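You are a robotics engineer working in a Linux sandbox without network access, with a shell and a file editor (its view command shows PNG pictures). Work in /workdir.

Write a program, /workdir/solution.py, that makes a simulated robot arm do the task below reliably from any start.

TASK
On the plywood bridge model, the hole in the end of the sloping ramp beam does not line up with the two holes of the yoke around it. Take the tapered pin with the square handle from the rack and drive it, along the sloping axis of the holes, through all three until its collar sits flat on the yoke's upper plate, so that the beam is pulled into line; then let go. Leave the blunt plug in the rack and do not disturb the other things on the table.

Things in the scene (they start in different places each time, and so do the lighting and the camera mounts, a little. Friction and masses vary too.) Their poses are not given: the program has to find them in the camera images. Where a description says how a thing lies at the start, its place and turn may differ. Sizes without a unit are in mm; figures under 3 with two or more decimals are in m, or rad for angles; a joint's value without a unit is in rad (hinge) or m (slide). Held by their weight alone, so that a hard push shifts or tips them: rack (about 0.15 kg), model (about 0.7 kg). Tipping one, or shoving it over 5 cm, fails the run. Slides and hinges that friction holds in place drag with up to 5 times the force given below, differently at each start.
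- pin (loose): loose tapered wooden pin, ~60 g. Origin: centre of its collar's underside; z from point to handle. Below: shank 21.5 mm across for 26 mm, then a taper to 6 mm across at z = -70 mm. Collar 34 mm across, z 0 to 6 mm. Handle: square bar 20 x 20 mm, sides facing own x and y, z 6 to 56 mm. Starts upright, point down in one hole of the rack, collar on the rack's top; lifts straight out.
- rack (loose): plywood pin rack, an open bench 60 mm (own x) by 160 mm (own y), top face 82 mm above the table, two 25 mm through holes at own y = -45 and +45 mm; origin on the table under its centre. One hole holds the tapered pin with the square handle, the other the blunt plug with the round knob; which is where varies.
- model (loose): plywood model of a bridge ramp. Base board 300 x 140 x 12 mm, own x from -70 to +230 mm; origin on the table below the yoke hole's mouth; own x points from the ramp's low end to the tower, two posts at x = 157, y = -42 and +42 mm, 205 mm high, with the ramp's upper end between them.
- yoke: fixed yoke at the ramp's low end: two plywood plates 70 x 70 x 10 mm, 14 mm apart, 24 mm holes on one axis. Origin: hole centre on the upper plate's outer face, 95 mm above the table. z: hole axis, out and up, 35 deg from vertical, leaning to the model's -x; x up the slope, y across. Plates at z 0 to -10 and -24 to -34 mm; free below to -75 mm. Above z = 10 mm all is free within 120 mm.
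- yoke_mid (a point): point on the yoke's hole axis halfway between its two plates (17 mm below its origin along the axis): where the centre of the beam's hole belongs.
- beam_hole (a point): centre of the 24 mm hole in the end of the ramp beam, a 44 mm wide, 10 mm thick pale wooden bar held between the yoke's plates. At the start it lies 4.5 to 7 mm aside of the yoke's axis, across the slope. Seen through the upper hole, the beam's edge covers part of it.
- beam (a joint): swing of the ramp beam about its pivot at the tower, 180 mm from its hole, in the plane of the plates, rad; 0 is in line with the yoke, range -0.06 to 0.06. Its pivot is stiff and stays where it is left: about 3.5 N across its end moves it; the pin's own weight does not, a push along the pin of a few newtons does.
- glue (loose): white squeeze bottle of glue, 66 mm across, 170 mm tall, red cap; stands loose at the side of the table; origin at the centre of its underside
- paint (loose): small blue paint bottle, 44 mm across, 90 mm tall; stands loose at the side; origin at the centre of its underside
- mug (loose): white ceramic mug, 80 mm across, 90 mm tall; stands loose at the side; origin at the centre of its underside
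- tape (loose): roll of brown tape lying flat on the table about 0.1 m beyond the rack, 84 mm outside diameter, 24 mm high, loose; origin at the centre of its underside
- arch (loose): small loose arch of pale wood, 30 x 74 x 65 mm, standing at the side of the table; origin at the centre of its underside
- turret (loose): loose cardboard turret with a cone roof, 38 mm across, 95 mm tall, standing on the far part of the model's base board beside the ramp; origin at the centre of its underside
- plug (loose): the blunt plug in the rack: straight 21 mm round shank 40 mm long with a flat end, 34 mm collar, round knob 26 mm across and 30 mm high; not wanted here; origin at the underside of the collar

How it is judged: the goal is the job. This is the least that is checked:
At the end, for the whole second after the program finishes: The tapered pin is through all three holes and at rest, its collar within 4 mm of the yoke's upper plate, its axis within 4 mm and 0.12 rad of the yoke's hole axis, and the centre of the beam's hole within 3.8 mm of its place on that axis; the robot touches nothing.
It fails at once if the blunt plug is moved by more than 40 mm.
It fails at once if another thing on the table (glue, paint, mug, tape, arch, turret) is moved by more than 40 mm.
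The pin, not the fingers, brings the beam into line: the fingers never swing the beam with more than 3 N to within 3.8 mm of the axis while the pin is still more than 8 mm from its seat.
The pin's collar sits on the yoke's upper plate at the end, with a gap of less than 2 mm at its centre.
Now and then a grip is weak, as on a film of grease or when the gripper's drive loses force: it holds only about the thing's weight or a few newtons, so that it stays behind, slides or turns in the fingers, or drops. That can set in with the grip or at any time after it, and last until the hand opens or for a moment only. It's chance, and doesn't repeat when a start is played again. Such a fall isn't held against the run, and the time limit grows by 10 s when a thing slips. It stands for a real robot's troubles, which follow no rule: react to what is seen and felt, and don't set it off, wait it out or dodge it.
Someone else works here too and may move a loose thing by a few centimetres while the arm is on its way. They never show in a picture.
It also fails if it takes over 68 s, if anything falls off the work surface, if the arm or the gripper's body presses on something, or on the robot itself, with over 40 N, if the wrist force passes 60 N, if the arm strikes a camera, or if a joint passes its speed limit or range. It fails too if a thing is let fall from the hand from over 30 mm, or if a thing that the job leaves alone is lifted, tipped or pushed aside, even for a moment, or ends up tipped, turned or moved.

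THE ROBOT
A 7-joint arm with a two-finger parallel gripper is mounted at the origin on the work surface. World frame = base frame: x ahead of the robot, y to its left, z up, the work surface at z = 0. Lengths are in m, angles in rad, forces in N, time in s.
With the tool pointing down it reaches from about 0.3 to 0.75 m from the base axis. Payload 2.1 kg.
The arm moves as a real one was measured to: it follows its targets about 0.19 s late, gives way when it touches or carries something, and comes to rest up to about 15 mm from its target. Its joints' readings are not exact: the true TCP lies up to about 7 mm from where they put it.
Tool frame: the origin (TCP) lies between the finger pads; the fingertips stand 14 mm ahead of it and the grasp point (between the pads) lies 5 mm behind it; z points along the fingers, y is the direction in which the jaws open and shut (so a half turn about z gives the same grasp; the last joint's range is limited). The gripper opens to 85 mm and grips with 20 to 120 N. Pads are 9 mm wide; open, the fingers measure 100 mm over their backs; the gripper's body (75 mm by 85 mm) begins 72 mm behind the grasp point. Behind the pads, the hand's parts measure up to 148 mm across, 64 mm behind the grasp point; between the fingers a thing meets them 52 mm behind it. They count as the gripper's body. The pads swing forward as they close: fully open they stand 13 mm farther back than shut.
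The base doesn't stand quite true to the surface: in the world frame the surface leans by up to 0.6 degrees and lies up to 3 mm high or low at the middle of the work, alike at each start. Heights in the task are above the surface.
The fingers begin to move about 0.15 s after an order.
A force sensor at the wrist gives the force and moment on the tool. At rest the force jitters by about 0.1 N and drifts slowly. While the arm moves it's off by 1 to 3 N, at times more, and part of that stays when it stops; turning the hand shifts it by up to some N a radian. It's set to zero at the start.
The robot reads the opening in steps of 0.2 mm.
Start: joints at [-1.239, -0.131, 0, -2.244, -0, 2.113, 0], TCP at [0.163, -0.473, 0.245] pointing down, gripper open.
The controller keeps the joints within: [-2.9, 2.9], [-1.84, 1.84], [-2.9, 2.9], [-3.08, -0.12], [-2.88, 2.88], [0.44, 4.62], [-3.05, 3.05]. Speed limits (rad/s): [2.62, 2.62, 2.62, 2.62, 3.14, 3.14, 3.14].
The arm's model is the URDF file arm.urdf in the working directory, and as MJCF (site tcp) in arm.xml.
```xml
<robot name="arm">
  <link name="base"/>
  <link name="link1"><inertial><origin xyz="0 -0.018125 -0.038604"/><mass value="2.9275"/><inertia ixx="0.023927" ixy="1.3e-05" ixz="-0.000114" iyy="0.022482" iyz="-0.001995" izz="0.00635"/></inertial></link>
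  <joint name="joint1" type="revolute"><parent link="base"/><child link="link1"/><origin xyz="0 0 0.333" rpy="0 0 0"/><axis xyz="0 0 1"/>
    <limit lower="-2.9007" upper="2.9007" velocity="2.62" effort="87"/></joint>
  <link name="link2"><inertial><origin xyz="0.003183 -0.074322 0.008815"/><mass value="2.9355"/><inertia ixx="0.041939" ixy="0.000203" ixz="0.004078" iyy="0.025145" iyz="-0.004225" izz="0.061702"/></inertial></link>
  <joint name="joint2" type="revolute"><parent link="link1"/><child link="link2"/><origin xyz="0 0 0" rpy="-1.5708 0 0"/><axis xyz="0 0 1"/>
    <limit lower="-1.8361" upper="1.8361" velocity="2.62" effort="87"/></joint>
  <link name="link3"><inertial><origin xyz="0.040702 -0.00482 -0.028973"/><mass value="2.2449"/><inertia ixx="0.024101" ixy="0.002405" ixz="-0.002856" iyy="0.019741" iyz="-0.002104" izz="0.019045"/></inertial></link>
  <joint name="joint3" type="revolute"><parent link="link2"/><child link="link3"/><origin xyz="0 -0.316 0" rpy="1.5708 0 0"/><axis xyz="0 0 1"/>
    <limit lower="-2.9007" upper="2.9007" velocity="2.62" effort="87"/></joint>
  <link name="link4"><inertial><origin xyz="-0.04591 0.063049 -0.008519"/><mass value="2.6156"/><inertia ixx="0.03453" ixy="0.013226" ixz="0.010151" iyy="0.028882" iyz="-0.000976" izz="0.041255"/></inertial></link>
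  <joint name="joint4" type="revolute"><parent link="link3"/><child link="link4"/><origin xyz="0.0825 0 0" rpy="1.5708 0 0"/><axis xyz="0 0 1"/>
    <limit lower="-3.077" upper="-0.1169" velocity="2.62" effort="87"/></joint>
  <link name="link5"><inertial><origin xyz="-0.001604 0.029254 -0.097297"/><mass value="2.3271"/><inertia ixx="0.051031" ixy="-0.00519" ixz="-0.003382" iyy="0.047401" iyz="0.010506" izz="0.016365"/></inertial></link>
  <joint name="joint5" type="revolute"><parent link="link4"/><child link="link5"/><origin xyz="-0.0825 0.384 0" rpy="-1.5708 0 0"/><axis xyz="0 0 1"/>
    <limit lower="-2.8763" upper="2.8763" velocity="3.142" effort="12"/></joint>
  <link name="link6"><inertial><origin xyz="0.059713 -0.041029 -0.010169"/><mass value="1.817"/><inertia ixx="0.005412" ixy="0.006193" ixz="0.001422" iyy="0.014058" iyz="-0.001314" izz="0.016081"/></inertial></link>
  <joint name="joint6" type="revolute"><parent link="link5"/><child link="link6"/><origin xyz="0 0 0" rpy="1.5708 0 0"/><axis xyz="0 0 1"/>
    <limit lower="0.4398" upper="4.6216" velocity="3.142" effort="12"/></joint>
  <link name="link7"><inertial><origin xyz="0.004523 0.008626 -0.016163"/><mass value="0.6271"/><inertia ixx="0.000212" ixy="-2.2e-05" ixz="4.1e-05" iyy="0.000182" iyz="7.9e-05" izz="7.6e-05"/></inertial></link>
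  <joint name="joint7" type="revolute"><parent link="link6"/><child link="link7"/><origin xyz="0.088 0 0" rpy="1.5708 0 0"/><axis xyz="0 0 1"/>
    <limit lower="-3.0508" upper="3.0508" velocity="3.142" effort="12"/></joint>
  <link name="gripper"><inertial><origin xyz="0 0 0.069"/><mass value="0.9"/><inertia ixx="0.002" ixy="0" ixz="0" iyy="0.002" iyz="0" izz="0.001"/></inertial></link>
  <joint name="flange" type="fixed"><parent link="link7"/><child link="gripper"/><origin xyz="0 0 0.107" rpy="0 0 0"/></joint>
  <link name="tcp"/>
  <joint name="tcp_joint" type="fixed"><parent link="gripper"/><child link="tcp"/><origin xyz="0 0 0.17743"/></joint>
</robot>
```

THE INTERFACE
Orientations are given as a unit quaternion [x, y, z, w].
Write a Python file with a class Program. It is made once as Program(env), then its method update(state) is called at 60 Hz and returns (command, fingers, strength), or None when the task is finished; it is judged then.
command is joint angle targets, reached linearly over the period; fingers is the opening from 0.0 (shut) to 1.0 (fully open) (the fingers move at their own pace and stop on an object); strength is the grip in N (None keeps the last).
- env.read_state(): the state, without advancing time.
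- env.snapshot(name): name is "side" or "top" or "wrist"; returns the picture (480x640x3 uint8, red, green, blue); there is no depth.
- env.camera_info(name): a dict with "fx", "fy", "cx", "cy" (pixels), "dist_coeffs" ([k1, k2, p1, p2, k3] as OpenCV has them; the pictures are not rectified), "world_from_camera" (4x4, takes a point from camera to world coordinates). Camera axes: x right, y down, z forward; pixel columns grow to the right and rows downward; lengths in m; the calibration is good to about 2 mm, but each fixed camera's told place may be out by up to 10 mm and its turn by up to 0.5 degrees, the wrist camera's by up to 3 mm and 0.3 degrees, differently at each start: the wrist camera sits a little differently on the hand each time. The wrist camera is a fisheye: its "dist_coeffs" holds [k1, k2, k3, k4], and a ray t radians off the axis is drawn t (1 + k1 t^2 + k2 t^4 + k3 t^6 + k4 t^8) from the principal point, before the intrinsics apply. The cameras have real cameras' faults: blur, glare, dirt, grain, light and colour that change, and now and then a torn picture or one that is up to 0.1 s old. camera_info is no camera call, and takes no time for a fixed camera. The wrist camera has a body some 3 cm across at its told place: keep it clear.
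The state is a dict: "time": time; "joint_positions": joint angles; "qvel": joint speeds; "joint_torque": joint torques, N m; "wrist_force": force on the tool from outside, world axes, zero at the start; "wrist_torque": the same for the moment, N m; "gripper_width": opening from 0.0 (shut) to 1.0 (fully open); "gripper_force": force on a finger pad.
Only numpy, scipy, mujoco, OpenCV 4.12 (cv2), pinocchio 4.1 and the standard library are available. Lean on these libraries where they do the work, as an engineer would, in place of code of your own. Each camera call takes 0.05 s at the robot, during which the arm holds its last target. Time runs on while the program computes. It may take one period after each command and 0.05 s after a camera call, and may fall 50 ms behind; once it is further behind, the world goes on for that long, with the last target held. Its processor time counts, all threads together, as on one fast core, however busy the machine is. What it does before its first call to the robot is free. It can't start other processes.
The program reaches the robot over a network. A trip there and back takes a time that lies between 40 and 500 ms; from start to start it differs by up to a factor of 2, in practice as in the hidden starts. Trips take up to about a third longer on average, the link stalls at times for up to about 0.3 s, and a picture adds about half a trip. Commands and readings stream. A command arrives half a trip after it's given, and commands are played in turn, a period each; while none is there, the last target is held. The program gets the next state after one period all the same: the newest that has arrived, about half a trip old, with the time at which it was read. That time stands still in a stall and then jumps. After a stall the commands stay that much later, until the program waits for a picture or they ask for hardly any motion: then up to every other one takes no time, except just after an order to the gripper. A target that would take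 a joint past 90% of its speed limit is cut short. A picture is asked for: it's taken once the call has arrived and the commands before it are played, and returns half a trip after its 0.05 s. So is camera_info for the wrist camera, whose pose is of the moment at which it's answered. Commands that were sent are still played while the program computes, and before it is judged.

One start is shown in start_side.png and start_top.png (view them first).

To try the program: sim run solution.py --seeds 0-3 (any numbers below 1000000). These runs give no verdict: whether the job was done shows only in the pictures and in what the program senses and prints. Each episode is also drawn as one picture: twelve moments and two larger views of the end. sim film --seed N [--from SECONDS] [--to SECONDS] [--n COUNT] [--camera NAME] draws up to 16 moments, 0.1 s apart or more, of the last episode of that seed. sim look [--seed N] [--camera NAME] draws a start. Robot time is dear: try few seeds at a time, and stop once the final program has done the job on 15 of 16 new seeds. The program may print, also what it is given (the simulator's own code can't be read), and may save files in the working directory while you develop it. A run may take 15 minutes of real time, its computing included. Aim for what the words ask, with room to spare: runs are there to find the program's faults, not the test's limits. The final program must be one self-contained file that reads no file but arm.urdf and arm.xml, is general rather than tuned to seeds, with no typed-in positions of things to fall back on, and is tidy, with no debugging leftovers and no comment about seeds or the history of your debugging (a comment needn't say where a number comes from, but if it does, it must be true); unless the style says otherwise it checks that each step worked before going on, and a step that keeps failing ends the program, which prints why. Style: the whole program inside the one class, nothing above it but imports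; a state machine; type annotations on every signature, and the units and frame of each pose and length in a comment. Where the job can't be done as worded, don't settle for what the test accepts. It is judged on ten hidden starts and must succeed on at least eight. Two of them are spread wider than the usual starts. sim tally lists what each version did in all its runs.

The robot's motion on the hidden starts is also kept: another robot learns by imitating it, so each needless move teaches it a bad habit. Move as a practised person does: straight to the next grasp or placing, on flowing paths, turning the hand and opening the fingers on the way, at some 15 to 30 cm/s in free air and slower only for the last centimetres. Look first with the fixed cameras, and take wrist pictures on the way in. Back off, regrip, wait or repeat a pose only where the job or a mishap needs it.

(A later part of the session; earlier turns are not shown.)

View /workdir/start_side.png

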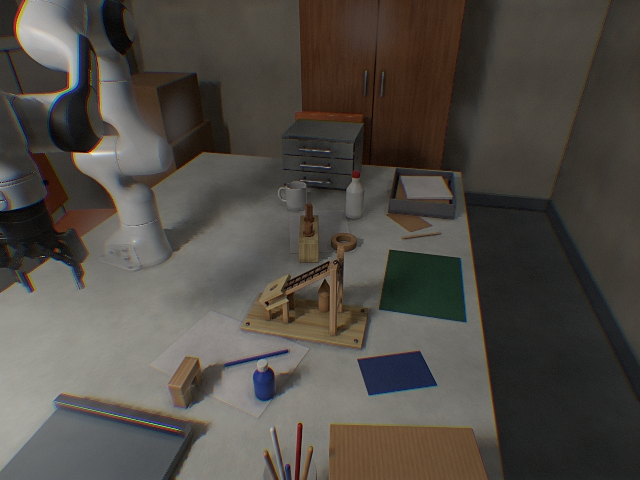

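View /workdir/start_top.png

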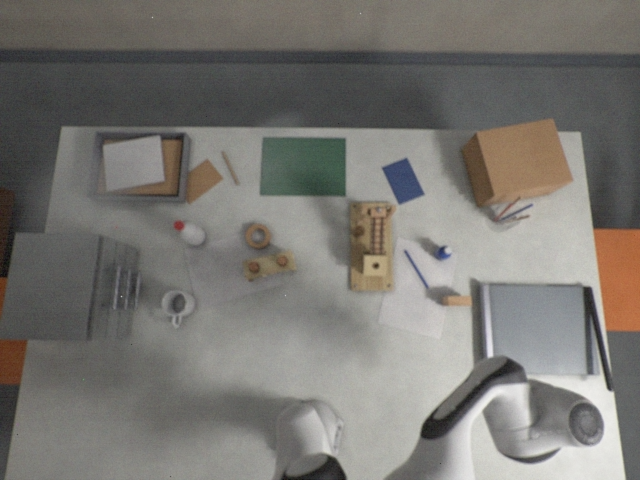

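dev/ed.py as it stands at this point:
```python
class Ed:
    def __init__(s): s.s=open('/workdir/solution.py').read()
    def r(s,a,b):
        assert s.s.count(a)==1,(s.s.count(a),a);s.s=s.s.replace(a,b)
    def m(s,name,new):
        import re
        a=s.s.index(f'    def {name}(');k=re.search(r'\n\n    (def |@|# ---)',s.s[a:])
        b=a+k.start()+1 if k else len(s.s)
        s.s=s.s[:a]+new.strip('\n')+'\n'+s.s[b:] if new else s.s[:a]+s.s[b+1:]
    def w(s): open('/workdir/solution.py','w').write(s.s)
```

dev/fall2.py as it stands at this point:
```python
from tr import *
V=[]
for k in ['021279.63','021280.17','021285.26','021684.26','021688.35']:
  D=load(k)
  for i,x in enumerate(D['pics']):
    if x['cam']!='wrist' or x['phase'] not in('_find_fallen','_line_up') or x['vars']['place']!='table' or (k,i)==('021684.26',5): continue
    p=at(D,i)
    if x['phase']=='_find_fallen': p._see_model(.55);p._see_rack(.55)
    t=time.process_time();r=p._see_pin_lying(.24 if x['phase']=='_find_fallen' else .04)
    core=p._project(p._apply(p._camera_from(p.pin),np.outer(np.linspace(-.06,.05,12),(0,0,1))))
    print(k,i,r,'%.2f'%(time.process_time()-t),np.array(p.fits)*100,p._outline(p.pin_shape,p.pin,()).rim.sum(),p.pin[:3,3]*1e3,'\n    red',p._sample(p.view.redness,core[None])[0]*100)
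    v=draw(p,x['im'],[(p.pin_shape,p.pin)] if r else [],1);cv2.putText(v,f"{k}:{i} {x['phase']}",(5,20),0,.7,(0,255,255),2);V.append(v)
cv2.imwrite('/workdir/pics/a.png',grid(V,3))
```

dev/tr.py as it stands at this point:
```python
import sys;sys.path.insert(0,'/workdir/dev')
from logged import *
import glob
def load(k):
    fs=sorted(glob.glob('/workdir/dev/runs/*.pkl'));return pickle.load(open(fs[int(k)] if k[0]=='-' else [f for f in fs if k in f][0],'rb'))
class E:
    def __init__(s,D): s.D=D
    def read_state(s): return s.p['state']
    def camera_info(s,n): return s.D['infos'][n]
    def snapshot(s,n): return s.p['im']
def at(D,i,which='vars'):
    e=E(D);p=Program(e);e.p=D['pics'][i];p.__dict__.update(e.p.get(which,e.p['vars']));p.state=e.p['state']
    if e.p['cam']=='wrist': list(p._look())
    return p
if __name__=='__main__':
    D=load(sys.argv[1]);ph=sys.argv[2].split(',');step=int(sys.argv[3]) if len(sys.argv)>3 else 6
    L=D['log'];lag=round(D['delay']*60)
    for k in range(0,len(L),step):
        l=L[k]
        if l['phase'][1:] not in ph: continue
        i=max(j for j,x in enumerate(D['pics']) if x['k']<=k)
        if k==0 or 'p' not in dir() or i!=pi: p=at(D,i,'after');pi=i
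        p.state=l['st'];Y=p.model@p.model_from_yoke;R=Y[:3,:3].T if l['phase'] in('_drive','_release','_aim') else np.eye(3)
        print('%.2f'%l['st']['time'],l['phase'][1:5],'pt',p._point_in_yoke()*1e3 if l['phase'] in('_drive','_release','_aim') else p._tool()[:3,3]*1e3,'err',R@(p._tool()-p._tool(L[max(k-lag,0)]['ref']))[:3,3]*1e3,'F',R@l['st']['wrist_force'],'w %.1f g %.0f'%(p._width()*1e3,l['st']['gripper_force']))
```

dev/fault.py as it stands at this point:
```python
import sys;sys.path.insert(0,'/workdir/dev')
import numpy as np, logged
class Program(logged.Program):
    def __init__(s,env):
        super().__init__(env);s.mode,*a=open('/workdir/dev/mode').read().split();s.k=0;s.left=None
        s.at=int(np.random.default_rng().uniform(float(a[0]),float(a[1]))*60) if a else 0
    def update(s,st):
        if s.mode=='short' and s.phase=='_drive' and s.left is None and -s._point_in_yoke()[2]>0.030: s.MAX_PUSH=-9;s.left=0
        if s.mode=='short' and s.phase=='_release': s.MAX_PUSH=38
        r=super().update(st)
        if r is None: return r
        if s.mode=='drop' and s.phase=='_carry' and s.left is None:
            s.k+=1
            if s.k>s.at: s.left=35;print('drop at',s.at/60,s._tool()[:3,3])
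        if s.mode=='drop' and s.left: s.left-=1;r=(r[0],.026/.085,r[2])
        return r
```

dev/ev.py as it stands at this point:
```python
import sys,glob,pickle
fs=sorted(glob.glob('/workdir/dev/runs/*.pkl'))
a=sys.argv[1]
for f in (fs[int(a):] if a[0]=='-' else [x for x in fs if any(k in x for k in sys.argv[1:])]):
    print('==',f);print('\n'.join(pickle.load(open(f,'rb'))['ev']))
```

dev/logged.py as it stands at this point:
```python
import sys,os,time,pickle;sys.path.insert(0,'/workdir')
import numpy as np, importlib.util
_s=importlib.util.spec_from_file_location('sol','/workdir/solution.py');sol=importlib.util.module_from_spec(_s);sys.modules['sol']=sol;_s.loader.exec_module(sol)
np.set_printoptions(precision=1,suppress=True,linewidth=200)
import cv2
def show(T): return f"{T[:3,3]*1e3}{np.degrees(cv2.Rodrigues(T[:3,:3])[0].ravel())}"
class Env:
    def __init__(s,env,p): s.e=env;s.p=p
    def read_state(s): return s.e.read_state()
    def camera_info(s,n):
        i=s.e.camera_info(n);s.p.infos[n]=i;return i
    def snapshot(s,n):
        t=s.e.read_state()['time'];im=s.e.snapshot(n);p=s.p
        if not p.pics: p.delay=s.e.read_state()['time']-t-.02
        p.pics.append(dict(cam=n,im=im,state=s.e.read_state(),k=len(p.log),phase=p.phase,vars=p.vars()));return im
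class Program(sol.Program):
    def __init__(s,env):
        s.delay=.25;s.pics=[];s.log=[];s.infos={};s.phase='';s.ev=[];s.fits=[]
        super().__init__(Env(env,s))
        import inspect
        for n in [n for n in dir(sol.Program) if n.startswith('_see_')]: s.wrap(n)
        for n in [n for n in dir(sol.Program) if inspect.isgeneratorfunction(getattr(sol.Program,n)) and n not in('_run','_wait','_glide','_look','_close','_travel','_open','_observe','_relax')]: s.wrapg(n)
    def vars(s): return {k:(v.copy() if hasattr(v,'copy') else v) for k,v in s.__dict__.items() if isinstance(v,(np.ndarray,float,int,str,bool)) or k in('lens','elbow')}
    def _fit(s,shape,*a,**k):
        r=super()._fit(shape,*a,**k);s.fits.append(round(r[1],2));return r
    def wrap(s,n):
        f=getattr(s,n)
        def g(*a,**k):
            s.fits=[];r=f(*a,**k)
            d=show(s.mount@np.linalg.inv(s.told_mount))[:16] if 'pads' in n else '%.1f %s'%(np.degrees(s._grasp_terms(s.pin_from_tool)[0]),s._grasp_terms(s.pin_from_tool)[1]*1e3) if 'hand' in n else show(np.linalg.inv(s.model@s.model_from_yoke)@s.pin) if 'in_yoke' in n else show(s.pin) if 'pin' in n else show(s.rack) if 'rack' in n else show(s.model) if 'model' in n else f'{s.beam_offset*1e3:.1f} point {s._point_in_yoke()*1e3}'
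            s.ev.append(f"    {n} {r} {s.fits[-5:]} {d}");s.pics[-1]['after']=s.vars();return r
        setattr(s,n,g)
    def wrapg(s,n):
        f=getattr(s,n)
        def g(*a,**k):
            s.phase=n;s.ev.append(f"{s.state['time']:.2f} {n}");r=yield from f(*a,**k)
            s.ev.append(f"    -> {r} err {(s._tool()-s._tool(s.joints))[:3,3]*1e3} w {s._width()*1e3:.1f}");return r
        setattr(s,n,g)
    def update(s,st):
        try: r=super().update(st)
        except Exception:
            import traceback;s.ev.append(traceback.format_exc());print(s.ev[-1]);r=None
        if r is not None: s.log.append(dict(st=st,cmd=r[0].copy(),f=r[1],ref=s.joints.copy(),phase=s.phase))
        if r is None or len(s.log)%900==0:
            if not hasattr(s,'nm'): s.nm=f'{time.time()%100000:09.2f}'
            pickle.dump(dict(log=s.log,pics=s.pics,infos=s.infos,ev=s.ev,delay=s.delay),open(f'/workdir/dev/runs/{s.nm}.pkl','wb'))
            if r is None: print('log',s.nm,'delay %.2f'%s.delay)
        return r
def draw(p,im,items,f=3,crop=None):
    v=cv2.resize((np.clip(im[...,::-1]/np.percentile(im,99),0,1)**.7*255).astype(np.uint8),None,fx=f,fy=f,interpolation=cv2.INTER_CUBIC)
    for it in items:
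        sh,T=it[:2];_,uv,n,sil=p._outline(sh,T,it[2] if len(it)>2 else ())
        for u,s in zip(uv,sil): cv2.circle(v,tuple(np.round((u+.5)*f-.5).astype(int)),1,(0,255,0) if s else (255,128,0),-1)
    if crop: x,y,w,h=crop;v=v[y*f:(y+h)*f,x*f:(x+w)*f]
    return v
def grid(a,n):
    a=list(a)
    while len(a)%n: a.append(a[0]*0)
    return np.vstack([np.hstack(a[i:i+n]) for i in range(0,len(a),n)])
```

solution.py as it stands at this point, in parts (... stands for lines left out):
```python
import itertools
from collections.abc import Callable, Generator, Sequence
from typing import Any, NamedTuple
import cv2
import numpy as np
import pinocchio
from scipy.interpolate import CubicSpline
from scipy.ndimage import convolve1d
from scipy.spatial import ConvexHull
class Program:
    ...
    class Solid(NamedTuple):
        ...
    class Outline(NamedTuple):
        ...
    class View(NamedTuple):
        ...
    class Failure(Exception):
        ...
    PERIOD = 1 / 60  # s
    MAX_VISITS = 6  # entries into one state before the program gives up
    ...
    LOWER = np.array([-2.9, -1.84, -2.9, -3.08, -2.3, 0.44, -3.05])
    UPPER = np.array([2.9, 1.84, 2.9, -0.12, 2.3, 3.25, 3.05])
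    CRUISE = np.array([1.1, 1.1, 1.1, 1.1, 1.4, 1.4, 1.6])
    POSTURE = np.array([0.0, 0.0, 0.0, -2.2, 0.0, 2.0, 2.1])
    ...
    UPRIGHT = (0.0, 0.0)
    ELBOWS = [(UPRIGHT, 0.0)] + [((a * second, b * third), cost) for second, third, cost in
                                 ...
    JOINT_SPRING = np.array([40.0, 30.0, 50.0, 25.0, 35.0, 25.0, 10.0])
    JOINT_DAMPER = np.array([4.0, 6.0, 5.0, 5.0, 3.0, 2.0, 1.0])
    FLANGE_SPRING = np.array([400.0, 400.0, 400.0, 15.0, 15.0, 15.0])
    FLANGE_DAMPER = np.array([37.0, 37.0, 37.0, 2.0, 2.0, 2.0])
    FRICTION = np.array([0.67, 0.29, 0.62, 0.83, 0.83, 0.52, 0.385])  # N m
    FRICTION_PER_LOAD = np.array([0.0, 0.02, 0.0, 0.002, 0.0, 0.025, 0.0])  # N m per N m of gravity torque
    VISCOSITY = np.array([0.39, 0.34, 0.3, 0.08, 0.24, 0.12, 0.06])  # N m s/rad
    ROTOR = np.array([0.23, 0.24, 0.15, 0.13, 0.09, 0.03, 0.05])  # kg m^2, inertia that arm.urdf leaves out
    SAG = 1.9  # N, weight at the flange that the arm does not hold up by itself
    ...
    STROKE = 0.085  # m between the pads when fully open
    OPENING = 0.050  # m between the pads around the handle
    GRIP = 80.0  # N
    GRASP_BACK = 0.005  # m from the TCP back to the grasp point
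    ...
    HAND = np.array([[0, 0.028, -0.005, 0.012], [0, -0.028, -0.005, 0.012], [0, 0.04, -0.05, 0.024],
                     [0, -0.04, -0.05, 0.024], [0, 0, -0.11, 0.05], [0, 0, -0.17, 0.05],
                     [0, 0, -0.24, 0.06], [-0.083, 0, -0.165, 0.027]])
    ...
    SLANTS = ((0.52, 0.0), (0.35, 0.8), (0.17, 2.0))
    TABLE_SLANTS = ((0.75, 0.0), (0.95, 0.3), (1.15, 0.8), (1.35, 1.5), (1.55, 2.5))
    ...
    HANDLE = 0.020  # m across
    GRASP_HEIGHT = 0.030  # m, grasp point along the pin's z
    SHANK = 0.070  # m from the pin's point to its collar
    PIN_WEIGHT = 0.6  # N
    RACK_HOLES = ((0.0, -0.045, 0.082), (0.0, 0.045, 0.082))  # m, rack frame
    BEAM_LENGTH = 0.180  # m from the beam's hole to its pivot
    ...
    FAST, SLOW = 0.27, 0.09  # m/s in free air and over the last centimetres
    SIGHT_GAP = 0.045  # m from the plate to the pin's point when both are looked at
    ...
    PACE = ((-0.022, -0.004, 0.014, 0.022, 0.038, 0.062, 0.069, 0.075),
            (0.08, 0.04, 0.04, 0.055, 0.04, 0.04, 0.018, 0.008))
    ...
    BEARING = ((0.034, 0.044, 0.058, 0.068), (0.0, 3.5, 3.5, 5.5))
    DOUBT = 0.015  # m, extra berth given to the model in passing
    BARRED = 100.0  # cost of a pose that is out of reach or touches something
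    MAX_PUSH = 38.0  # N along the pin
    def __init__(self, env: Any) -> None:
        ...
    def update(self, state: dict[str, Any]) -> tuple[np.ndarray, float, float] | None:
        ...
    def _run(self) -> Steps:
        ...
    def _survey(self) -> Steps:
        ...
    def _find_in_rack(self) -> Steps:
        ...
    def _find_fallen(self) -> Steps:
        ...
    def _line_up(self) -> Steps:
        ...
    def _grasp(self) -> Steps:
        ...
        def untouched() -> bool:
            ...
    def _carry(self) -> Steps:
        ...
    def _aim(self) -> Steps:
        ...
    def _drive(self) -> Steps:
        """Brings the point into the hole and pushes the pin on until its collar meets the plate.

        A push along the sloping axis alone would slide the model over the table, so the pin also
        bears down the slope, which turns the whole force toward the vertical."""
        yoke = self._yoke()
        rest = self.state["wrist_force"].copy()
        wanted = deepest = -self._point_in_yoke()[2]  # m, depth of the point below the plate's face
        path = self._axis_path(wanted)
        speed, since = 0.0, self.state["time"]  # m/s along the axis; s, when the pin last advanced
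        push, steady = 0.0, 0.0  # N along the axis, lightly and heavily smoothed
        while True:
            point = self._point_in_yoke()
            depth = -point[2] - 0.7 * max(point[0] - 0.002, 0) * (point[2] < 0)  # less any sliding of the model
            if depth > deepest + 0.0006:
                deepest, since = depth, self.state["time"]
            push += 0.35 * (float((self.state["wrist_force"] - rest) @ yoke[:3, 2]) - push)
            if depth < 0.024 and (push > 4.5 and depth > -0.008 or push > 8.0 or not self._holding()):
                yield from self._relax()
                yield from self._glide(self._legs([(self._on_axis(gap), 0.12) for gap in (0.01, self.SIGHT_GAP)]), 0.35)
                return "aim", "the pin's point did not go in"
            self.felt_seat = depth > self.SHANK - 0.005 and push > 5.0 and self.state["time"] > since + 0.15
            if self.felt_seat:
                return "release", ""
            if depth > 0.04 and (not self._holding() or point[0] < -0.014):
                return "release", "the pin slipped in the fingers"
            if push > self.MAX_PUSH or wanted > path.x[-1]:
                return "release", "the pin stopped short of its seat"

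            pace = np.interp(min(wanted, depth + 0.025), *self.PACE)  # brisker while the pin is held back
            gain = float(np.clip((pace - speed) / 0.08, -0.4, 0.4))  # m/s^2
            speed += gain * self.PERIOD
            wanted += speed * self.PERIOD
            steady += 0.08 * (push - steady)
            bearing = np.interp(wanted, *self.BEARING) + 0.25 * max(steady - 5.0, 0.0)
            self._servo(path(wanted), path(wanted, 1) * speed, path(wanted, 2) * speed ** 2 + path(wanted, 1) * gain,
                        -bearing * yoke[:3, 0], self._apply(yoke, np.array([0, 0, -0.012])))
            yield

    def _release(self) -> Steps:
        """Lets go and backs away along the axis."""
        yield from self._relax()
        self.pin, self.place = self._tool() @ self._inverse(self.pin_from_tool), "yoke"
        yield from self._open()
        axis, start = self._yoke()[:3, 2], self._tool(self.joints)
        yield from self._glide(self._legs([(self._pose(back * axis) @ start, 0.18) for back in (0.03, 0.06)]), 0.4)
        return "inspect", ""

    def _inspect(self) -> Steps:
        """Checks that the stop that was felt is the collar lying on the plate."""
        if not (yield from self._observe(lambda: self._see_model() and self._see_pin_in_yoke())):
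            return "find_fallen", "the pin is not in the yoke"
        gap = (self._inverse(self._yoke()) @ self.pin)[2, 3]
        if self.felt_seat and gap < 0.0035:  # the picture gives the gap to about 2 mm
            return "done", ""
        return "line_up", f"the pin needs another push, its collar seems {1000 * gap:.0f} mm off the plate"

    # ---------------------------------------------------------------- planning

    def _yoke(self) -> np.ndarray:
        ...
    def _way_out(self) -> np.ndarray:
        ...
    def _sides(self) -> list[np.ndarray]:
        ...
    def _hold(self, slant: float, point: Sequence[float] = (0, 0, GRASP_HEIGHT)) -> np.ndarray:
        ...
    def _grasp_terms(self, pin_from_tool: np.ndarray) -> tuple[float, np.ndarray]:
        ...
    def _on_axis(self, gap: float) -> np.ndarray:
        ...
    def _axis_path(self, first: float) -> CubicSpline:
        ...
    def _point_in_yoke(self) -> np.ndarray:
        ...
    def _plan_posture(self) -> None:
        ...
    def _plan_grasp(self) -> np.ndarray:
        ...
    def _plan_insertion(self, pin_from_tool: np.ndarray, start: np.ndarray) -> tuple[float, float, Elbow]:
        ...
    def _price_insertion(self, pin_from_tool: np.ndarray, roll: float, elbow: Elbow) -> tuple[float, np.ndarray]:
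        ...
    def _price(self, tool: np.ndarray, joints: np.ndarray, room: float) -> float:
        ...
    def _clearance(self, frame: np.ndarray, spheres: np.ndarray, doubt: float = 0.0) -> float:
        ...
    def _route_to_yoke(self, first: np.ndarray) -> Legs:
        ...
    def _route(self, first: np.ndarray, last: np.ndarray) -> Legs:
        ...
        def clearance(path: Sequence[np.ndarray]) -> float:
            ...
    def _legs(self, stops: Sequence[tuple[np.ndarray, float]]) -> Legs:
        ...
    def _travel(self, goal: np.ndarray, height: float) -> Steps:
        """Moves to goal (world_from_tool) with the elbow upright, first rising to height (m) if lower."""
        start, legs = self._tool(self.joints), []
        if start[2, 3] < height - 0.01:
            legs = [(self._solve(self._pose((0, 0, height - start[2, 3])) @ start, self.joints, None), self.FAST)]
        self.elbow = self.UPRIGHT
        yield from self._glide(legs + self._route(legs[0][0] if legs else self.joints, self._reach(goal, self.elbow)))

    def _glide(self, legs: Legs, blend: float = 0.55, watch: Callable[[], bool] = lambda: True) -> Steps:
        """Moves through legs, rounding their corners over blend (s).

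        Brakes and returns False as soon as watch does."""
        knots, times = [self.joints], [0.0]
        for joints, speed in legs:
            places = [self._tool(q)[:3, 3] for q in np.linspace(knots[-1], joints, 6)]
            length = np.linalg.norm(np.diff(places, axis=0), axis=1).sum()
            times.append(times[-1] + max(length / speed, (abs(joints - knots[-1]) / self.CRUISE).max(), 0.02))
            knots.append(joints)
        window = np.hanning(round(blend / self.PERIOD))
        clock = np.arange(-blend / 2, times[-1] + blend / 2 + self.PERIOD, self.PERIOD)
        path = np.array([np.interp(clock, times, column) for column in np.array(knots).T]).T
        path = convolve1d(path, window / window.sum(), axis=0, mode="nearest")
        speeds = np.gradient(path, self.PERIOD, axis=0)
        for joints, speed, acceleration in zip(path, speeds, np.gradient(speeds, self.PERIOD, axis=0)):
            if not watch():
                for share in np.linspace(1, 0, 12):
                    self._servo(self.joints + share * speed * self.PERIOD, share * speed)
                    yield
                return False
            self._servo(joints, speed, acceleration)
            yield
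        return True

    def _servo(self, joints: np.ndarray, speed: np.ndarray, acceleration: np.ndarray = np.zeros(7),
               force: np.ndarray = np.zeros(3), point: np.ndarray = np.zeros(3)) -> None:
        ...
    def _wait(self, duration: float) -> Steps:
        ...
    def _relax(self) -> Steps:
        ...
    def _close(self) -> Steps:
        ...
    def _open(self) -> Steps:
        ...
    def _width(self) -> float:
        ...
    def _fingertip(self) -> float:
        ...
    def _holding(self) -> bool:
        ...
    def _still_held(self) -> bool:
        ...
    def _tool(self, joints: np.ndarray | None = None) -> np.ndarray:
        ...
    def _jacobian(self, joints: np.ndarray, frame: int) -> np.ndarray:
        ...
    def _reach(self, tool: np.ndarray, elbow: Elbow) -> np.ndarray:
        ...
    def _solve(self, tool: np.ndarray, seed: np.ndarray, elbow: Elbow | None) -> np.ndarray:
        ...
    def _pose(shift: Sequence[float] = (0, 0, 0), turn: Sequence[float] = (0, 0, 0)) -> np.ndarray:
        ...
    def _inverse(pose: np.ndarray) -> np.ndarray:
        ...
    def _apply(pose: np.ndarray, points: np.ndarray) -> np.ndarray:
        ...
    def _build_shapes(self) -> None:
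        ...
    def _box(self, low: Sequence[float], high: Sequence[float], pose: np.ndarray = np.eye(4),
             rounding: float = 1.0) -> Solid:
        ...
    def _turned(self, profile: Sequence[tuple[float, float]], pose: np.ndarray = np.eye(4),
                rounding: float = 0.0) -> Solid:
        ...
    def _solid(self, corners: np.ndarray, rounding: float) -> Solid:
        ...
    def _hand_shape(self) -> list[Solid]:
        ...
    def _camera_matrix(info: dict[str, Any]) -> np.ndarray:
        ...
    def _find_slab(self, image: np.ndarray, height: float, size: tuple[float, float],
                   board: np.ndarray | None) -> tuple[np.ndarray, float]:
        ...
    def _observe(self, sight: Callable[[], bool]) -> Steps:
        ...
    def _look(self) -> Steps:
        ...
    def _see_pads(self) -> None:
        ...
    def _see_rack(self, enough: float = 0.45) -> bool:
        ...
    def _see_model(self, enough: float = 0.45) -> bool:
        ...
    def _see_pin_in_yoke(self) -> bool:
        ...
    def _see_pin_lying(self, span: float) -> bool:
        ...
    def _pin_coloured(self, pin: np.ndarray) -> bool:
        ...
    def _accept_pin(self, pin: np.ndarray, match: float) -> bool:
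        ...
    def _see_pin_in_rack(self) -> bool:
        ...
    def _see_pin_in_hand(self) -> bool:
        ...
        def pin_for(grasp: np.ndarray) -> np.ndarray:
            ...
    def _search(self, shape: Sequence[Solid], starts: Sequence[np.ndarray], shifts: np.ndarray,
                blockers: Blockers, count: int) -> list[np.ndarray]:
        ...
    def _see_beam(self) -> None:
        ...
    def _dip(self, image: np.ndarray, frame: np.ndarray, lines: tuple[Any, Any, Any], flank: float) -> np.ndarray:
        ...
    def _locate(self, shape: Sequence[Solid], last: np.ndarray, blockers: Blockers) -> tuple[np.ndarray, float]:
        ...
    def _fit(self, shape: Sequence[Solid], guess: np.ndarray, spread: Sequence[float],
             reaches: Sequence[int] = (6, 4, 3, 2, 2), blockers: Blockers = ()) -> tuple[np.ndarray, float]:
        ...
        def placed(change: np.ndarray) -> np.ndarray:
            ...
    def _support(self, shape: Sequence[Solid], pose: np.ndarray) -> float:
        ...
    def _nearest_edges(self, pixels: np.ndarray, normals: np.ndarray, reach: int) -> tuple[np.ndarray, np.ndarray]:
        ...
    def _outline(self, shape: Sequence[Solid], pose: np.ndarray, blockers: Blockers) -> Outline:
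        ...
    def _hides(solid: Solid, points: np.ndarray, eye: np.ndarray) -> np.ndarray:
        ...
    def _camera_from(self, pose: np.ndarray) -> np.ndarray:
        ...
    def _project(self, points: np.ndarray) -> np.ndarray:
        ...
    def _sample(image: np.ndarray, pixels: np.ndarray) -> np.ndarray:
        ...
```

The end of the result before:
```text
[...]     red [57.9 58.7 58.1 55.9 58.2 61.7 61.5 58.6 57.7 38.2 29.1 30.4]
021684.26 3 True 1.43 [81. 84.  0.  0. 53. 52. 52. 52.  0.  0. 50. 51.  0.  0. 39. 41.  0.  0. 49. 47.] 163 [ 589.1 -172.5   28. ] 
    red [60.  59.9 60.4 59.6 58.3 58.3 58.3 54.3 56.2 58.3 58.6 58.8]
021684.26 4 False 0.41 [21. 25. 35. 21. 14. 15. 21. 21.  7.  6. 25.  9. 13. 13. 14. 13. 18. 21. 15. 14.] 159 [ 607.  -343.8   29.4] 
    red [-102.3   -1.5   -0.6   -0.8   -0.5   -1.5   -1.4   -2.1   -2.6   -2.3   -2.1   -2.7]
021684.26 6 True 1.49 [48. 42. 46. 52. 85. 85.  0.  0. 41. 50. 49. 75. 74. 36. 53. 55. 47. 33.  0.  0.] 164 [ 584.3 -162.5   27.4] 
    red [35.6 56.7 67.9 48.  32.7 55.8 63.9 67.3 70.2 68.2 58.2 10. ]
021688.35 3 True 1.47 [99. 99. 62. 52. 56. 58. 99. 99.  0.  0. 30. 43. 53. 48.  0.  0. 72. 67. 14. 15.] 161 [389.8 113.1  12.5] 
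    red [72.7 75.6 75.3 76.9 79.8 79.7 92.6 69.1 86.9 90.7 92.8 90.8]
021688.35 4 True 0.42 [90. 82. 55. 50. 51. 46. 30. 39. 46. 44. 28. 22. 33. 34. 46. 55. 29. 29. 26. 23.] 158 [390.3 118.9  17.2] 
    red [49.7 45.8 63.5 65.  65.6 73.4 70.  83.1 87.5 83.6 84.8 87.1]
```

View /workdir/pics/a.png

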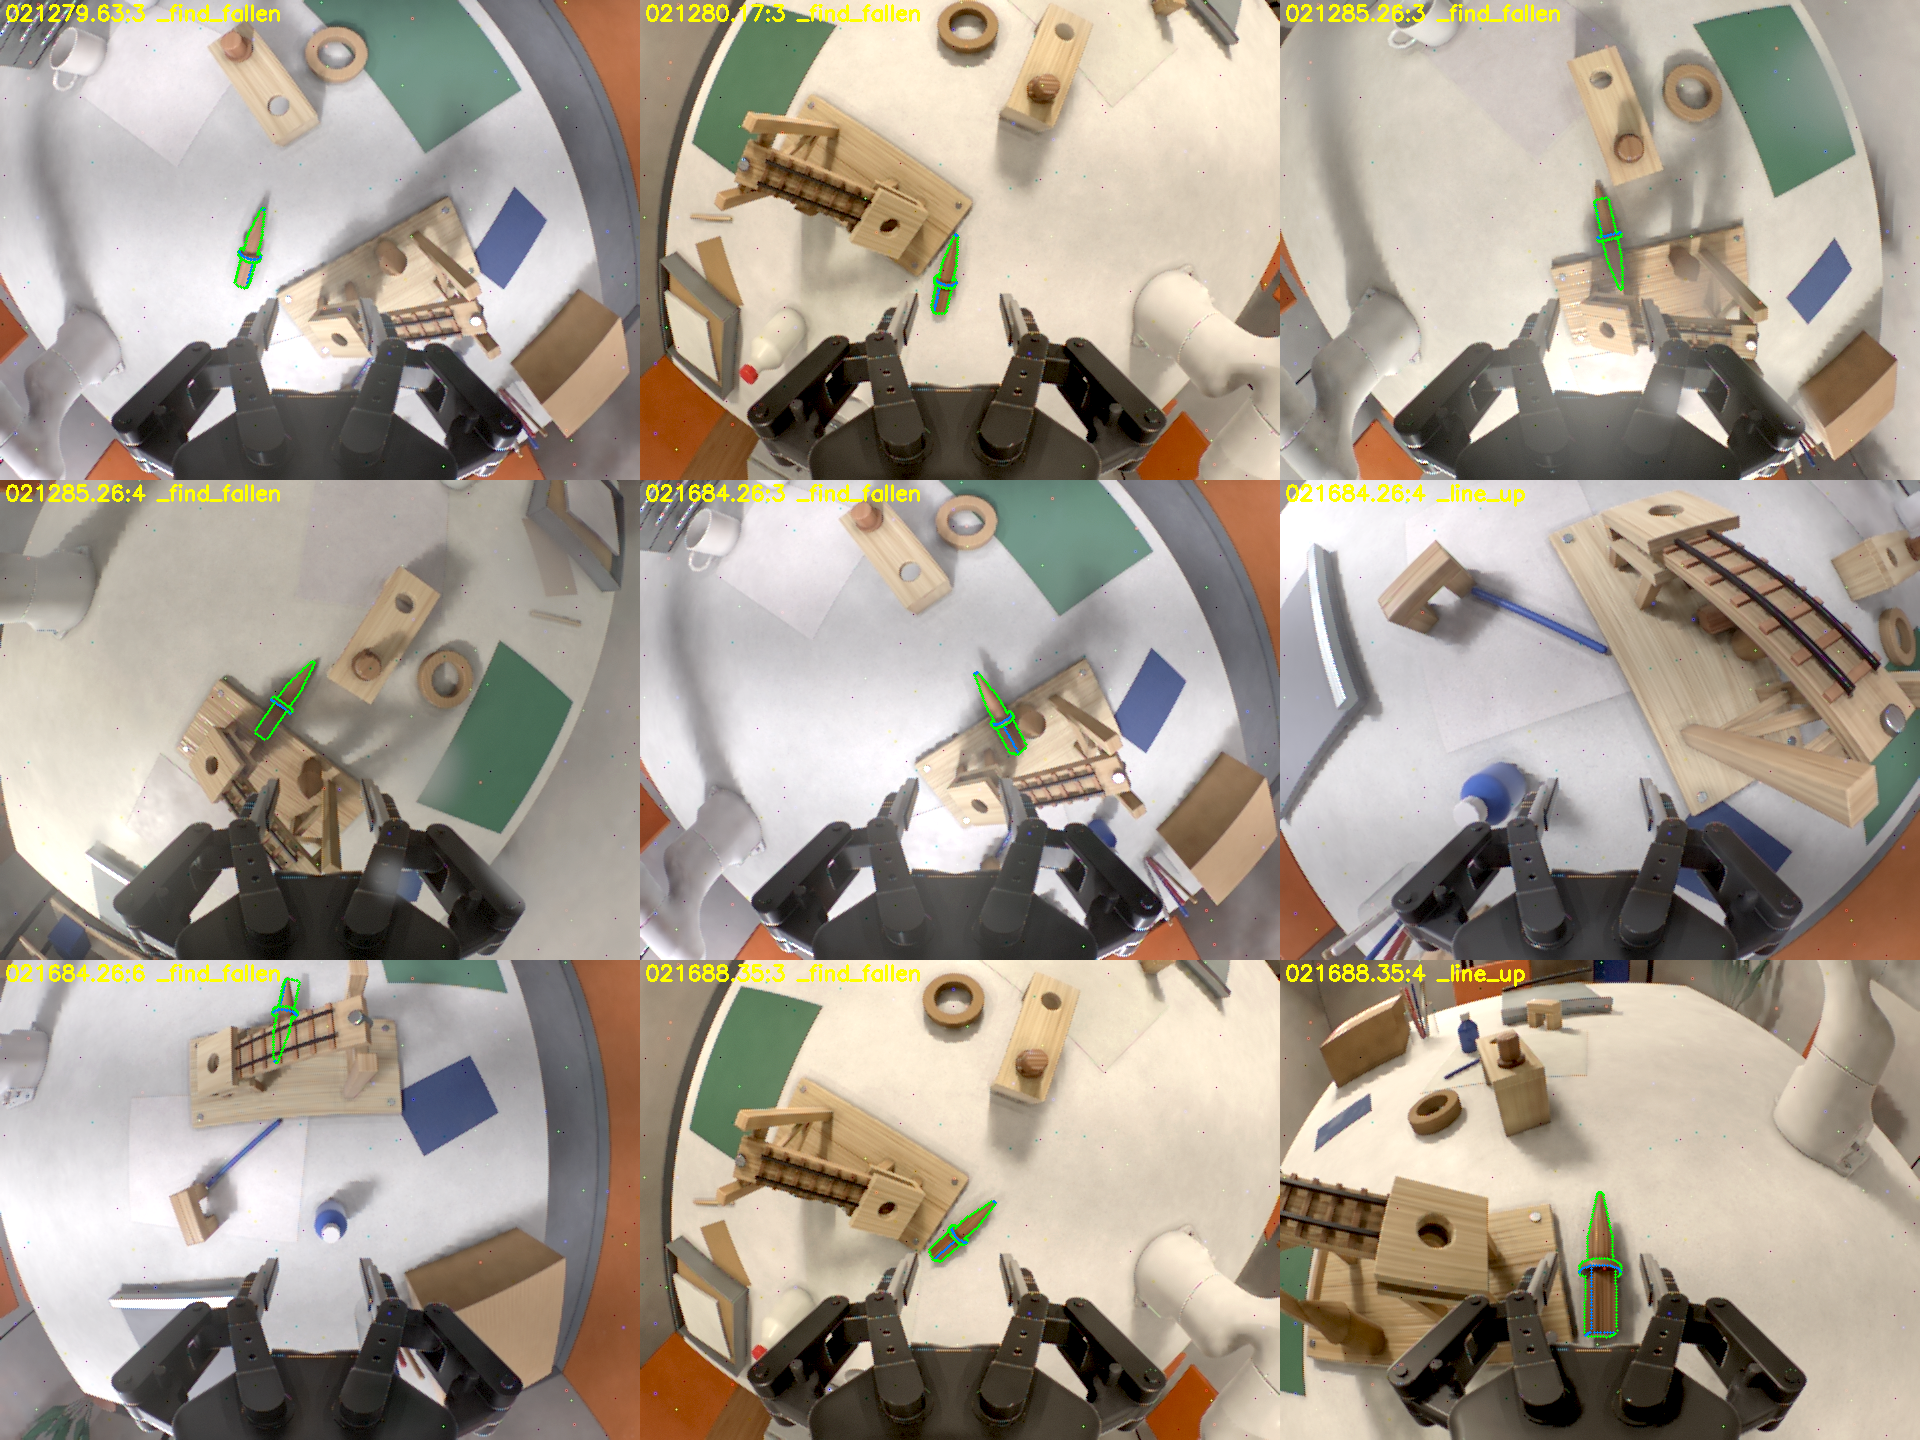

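```bash
cd /workdir && python - <<'E'
import sys;sys.path.insert(0,'dev')
from ed import *
e=Ed()
e.m('_pin_coloured','')
e.m('_accept_pin','''
    def _accept_pin(self, pin: np.ndarray, match: float, enough: float = 0.42) -> bool:
        """Takes pin (world_from_pin) if enough of it fits the edges and the handle is of the pin's red wood."""
        core = self._project(self._apply(self._camera_from(pin), np.outer(np.linspace(0.01, 0.05, 9), (0, 0, 1))))
        found = match > enough and np.median(self._sample(self.view.redness, core[None])) > 0.25
        if found:
            self.pin = pin
        return found
''')
e.r("""            if match > best[1] and self._pin_coloured(pin):
                best = (pin, match)
        return self._accept_pin(*best)""","""            if match > best[1]:
                best = (pin, match)
        return self._accept_pin(*best, 0.66)""")
e.r("""            self.felt_seat = depth > self.SHANK - 0.005 and push > 5.0 and self.state["time"] > since + 0.15
""","""            firm = push > np.interp(depth, *self.SEAT_PUSH, left=np.inf)
            self.felt_seat = firm and self.state["time"] > since + 0.15
""")
e.r("""    DOUBT = 0.015""","""    # Push (N) at which a standstill counts as the seat, over the same depth (m).
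    SEAT_PUSH = ((0.060, 0.065), (30.0, 5.0))
    DOUBT = 0.015""")
e.r("""                options.append((cost + 0.4 * abs(joints[6] - self.joints[6]), side, grasp))""",
"""                options.append((cost + turn_price * abs(joints[6] - self.joints[6]), side, grasp))""")
e.r("""        best = (self.BARRED, self.pin, self.pin_from_tool)
        for hold""","""        turn_price = 2.5 if self.place == "yoke" else 0.4  # per rad of the last joint
        best = (self.BARRED, self.pin, self.pin_from_tool)
        for hold""")
e.w()
E
OMP_NUM_THREADS=1 python dev/fall2.py | grep -v red | cut -c1-30
cat > dev/moves.py <<'E'
from tr import *
for f in sorted(glob.glob('/workdir/dev/runs/*.pkl')):
    D=pickle.load(open(f,'rb'));s=''
    for i,x in enumerate(D['pics']):
        if 'after' in x and 'rack' in x['vars']:
            s+=' %s r%.0f m%.0f |'%(x['phase'][1:4],*[1e3*np.linalg.norm((x['after'][k]-x['vars'][k])[:2,3]) for k in('rack','model')])
    print(f[-13:-4],s)
E
python dev/moves.py
```

```text
021279.63 3 True 1.35 [89. 89.
021280.17 3 True 1.40 [95. 96.
021285.26 3 False 1.39 [75. 78
021285.26 4 True 1.34 [77. 76.
021684.26 3 True 1.26 [81. 84.
021684.26 4 False 0.37 [21. 25
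021684.26 6 False 1.30 [48. 42
021688.35 3 True 1.32 [99. 99.
021688.35 4 True 0.35 [90. 82.
020112.37  fin r8 m0 | lin r2 m0 | aim r0 m2 | aim r0 m1 |
020320.99  fin r15 m0 | lin r0 m0 | aim r0 m7 | ins r0 m1 |
020321.71  fin r10 m0 | lin r2 m0 | aim r0 m1 | ins r0 m2 |
020324.35  fin r26 m0 | lin r1 m0 | aim r0 m25 | aim r0 m0 | ins r0 m1 |
020346.55  fin r12 m0 | lin r7 m0 | aim r0 m13 | ins r0 m1 |
020627.20  fin r9 m11 | lin r2 m0 | aim r0 m9 | ins r0 m1 |
020627.35  fin r22 m13 | lin r1 m0 | aim r0 m8 | ins r0 m1 |
020627.82  fin r9 m13 | lin r3 m0 | aim r0 m9 | ins r0 m2 |
020631.23  fin r13 m12 | lin r1 m0 | aim r0 m17 | aim r0 m31 | aim r0 m36 | aim r0 m33 | aim r0 m29 | aim r0 m29 |
020650.00  fin r9 m5 | lin r1 m0 | aim r0 m6 | ins r0 m1 |
020845.51  fin r13 m12 | lin r1 m0 | aim r0 m16 | aim r0 m82 | aim r0 m8 | ins r0 m0 |
021104.17  fin r13 m13 | lin r1 m0 | aim r0 m7 | ins r0 m6 |
021126.93  fin r12 m11 | lin r1 m0 | aim r0 m10 | ins r0 m0 |
021127.95  fin r21 m18 | lin r1 m0 | aim r0 m12 | ins r0 m1 |
021128.26  fin r8 m12 | lin r1 m0 | aim r0 m8 | ins r0 m2 |
021131.36  fin r10 m17 | lin r1 m0 | aim r0 m6 | ins r0 m4 |
021152.63  fin r22 m0 | lin r5 m0 | aim r0 m14 | ins r0 m1 |
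021222.98  fin r19 m14 | lin r1 m0 | fin r1 m1 | lin r1 m0 | aim r0 m12 | ins r0 m1 |
021256.16  fin r10 m17 | lin r1 m0 | aim r0 m6 | ins r0 m1 | lin r0 m9 | ins r0 m6 |
021279.63  fin r19 m16 | lin r2 m0 | fin r7 m9 |
021280.17  fin r31 m24 | lin r3 m0 | fin r11 m8 |
021285.26  fin r13 m42 | lin r4 m0 | fin r8 m0 | fin r3 m23 |
021684.26  fin r19 m16 | lin r2 m0 | fin r7 m8 | lin r0 m0 | lin r0 m0 | fin r0 m6 |
021688.35  fin r31 m25 | lin r3 m0 | fin r11 m7 | lin r0 m0 | aim r0 m5 | ins r0 m0 |
```

```bash
cd /workdir && python - <<'E'
import sys;sys.path.insert(0,'dev')
from ed import *
e=Ed()
e.r("""                yield from self._relax()
                yield from self._glide(self._legs([(self._on_axis(gap), 0.12) for gap in (0.01, self.SIGHT_GAP)]), 0.35)
                return "aim", "the pin's point did not go in"
""","""                yield from self._relax()
                yield from self._back_off(depth + self.SIGHT_GAP, 0.12)
                return "aim", "the pin's point did not go in"
""")
e.m('_release','''
    def _release(self) -> Steps:
        """Lets go and backs away, unless the pin turns out to be beside the yoke."""
        yield from self._relax()
        self.pin = self._tool() @ self._inverse(self.pin_from_tool)
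        if not self.felt_seat and self._holding():
            before = self._yoke()
            yield from self._observe(self._see_model)
            if np.linalg.norm((self._yoke() - before)[:3, 3]) > 0.025:
                yield from self._back_off(self.SIGHT_GAP - self._point_in_yoke()[2], 0.12)
                return "aim", "the model has been moved"
        self.place = "yoke"
        yield from self._open()
        yield from self._back_off(0.06, 0.18)
        return "inspect", ""
''')
e.r('''    def _glide(self''','''    def _back_off(self, distance: float, speed: float) -> Steps:
        """Moves the hand out along the yoke's axis by distance (m) at speed (m/s)."""
        axis, start = self._yoke()[:3, 2], self._tool(self.joints)
        stops = [(self._pose(share * distance * axis) @ start, speed) for share in (1 / 3, 2 / 3, 1)]
        yield from self._glide(self._legs(stops), 0.4)

    def _glide(self''')
e.w()
E
sed -i "s/'_observe','_relax')/'_observe','_relax','_back_off')/" dev/logged.py
cat >> dev/fault.py <<'E'
    def jog(s,names,pivot,d,yaw):
        a=np.random.default_rng().uniform(0,7);c=pivot[:3,3]*(1,1,0);T=s._pose(c+d*np.array([np.cos(a),np.sin(a),0]),(0,0,yaw))@s._pose(-c)
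        for n in names: setattr(s,n,T@getattr(s,n))
        print('jog',names,d,round(np.degrees(a)))
    def once(s,key):
        s.done=getattr(s,'done',set());r=key not in s.done;s.done.add(key);return r
    def _line_up(s):
        if s.mode=='early' and s.once(1): s.jog(('rack','pin','plug'),s.rack,.04,.2)
        return (yield from super()._line_up())
    def _carry(s):
        if s.mode=='early' and s.once(2): s.jog(('model',),s.model,.04,.15)
        return (yield from super()._carry())
    def _grasp(s):
        if s.mode=='late' and s.once(1): s.jog(('rack','pin','plug'),s.rack,.025,.1)
        return (yield from super()._grasp())
    def _drive(s):
        if s.mode=='late' and s.once(2): s.jog(('model',),s.model,.025,.05)
        return (yield from super()._drive())
E
echo early > dev/mode; sim run dev/fault.py --seeds 19-20; python dev/ev.py -1 | head -40;python dev/ev.py -2 | head -40
```

```text
seed 19: ran (24.24 s, 1.5 s of it while the program computed)
  peaks (forces smoothed over 0.04 s; joint_speed as a share of its limit): {'wrist_N': 39.31, 'joint_speed': 0.42}
  printed:
    jog ('rack', 'pin', 'plug') 0.04 355
    6.1 s: the pin has been moved
    jog ('model',) 0.04 155
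    9.8 s: the pin slipped out of the fingers
    The pin is seated.
    log 021870.10 delay 0.25
seed 20: ran (19.14 s, 1.19 s of it while the program computed)
  peaks (forces smoothed over 0.04 s; joint_speed as a share of its limit): {'wrist_N': 10.55, 'joint_speed': 0.48}
  printed:
    jog ('rack', 'pin', 'plug') 0.04 234
    5.8 s: the pin has been moved
    jog ('model',) 0.04 268
    12.5 s: the model has been moved, or the pin has turned in the fingers
    The pin is seated.
    log 021858.07 delay 0.23
seed 19 drawn, picture: /workdir/pics/film_47_19.png
seed 20 drawn, picture: /workdir/pics/film_47_20.png
2 run
== /workdir/dev/runs/021870.10.pkl
0.00 _survey
    -> ('find_in_rack', '') err [0. 0. 0.] w 85.1
0.00 _find_in_rack
    _see_pads None [] [ 0.  -1.6 -0. ]
    _see_rack True [0.76, 0.76] [418.8 192.    1.7][-0.7 -0.2  8.4]
    _see_model True [0.55, 0.78] [ 486.7 -165.     3.9][  0.1   0.3 -14.5]
    _see_pin_in_rack True [0.84] [412.  237.8  83.1][-0.9  0.  88.8]
    -> ('line_up', '') err [ 1.2 -0.  -0.7] w 50.1
4.68 _line_up
    _see_pads None [] [ 0.  -1.6 -0. ]
    _see_rack True [0.69, 0.12] [417.8 194.    1.5][-0.5 -0.5  8.3]
    _see_pin_in_rack True [0.7] [410.  239.2  83. ][-0.8 -0.3 87.6]
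    -> ('line_up', 'the pin has been moved') err [-0.7 -1.3  1.9] w 50.1
6.06 _line_up
    _see_pads None [] [ 0.  -1.8 -0. ]
    _see_rack True [0.73, 0.73] [418.1 193.9   1.4][-0.5 -0.6  8.3]
    _see_pin_in_rack True [0.76] [410.6 239.1  82.9][-0.8 -0.3 88.7]
    -> ('grasp', '') err [ 1.5 -1.1 -0.5] w 50.1
7.13 _grasp
    -> ('carry', '') err [-0.2 -0.1  1.5] w 18.1
8.71 _carry
    -> ('find_in_rack', 'the pin slipped out of the fingers') err [  1.6   5.9 -24.5] w 0.0
9.81 _find_in_rack
    _see_pads None [] [ 0.  -1.6 -0. ]
    _see_rack True [0.82, 0.82] [419.5 191.8   1.5][-1.  -0.8  8.2]
    _see_model True [0.82, 0.14] [ 486.8 -164.7    4.3][  0.3   0.2 -14.3]
    _see_pin_in_rack True [0.83] [412.2 238.2  82.6][-1.4 -0.2 84.1]
    -> ('line_up', '') err [ 2.1  0.6 -1.3] w 50.1
10.88 _line_up
    _see_pads None [] [ 0.  -1.8 -0. ]
    _see_rack True [0.67, 0.68] [418.4 193.    1.1][-1.1 -0.6  8.5]
    _see_pin_in_rack True [0.77] [410.7 239.1  82.1][-1.3  0.2 84. ]
    -> ('grasp', '') err [-0.5 -1.8  2.2] w 50.1
12.28 _grasp
    -> ('carry', '') err [-0.2 -0.2  1.5] w 18.1
13.85 _carry
    -> ('aim', '') err [10.  18.3  1.8] w 18.1
16.65 _aim
    _see_pin_in_hand True [0.73, 0.71, 0.77, 0.75, 0.78] 29.7 [ 0.3  0.  30.6]
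== /workdir/dev/runs/021858.07.pkl
0.00 _survey
    -> ('find_in_rack', '') err [0. 0. 0.] w 85.1
0.00 _find_in_rack
    _see_pads None [] [ 0.  -0.2  0. ]
    _see_rack True [0.72, 0.34] [611.5  63.4   4.2][-1.1 -0.1 19.3]
    _see_model False [0.48, 0.45] [ 440. -205.    0.][0. 0. 0.]
    _see_pin_in_rack True [0.86] [626.1  22.7  86.9][-1.   0.5 91.1]
    -> ('line_up', '') err [ 0.3 -0.6 -0.6] w 50.1
4.37 _line_up
    _see_pads None [] [0. 0. 0.][0. 0.
    _see_rack True [0.74, 0.26] [609.   66.7   4.4][-1.3 -0.4 19.8]
    _see_pin_in_rack True [0.86] [623.1  26.1  87.5][ -1.4   0.6 101. ]
    -> ('line_up', 'the pin has been moved') err [ 2.6 -0.2 -2. ] w 50.1
5.83 _line_up
    _see_pads None [] [0.  0.1 0. ][0.
    _see_rack True [0.82, 0.82] [609.6  66.5   4.5][-1.3 -0.4 19.7]
    _see_pin_in_rack True [0.8] [624.   25.9  87.2][-1.6  0.4 96.4]
    -> ('grasp', '') err [ 0.2 -2.   0.3] w 50.1
6.88 _grasp
    -> ('carry', '') err [-0.5 -0.3  1. ] w 17.9
8.44 _carry
    -> ('aim', '') err [ 4.5  0.  -0.3] w 17.9
11.28 _aim
    _see_pin_in_hand True [0.82] 29.6 [-0.2  0.  31.7]
    _see_model True [0.77, 0.22] [ 443.6 -200.7    5.4][-1.1  0.1  1.6]
    _see_beam None [] -5.0 point [-10.5 -50.6  40.4]
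    -> ('aim', 'the model has been moved, or the pin has turned in the fingers') err [ 0.1 -8.4 -3.2] w 17.9
12.46 _aim
    _see_pin_in_hand True [0.8] 29.6 [-0.7  0.  32.1]
    _see_model True [0.78, 0.78] [ 445.1 -200.9    6.3][-1.1 -0.2  1.6]
    _see_beam None [] -5.0 point [-3.2 -5.1 42.4]
    -> ('drive', '') err [ 0.1 -3.2 -2.4] w 17.9
12.78 _drive
    -> ('release', '') err [-5.5 -0.1  4.1] w 17.9
15.93 _release
    -> ('inspect', '') err [ 6.3 -2.1 -6.6] w 50.1
17.28 _inspect
    _see_model True [0.72, 0.71] [ 445.  -200.1    7. ][-1.2 -0.4  1.9]
    _see_pin_in_yoke True [0.6, 0.7, 0.62, 0.61, 0.66] [-0.2 -1.   0.2][  -0.4   -1.5 -149.8]
```

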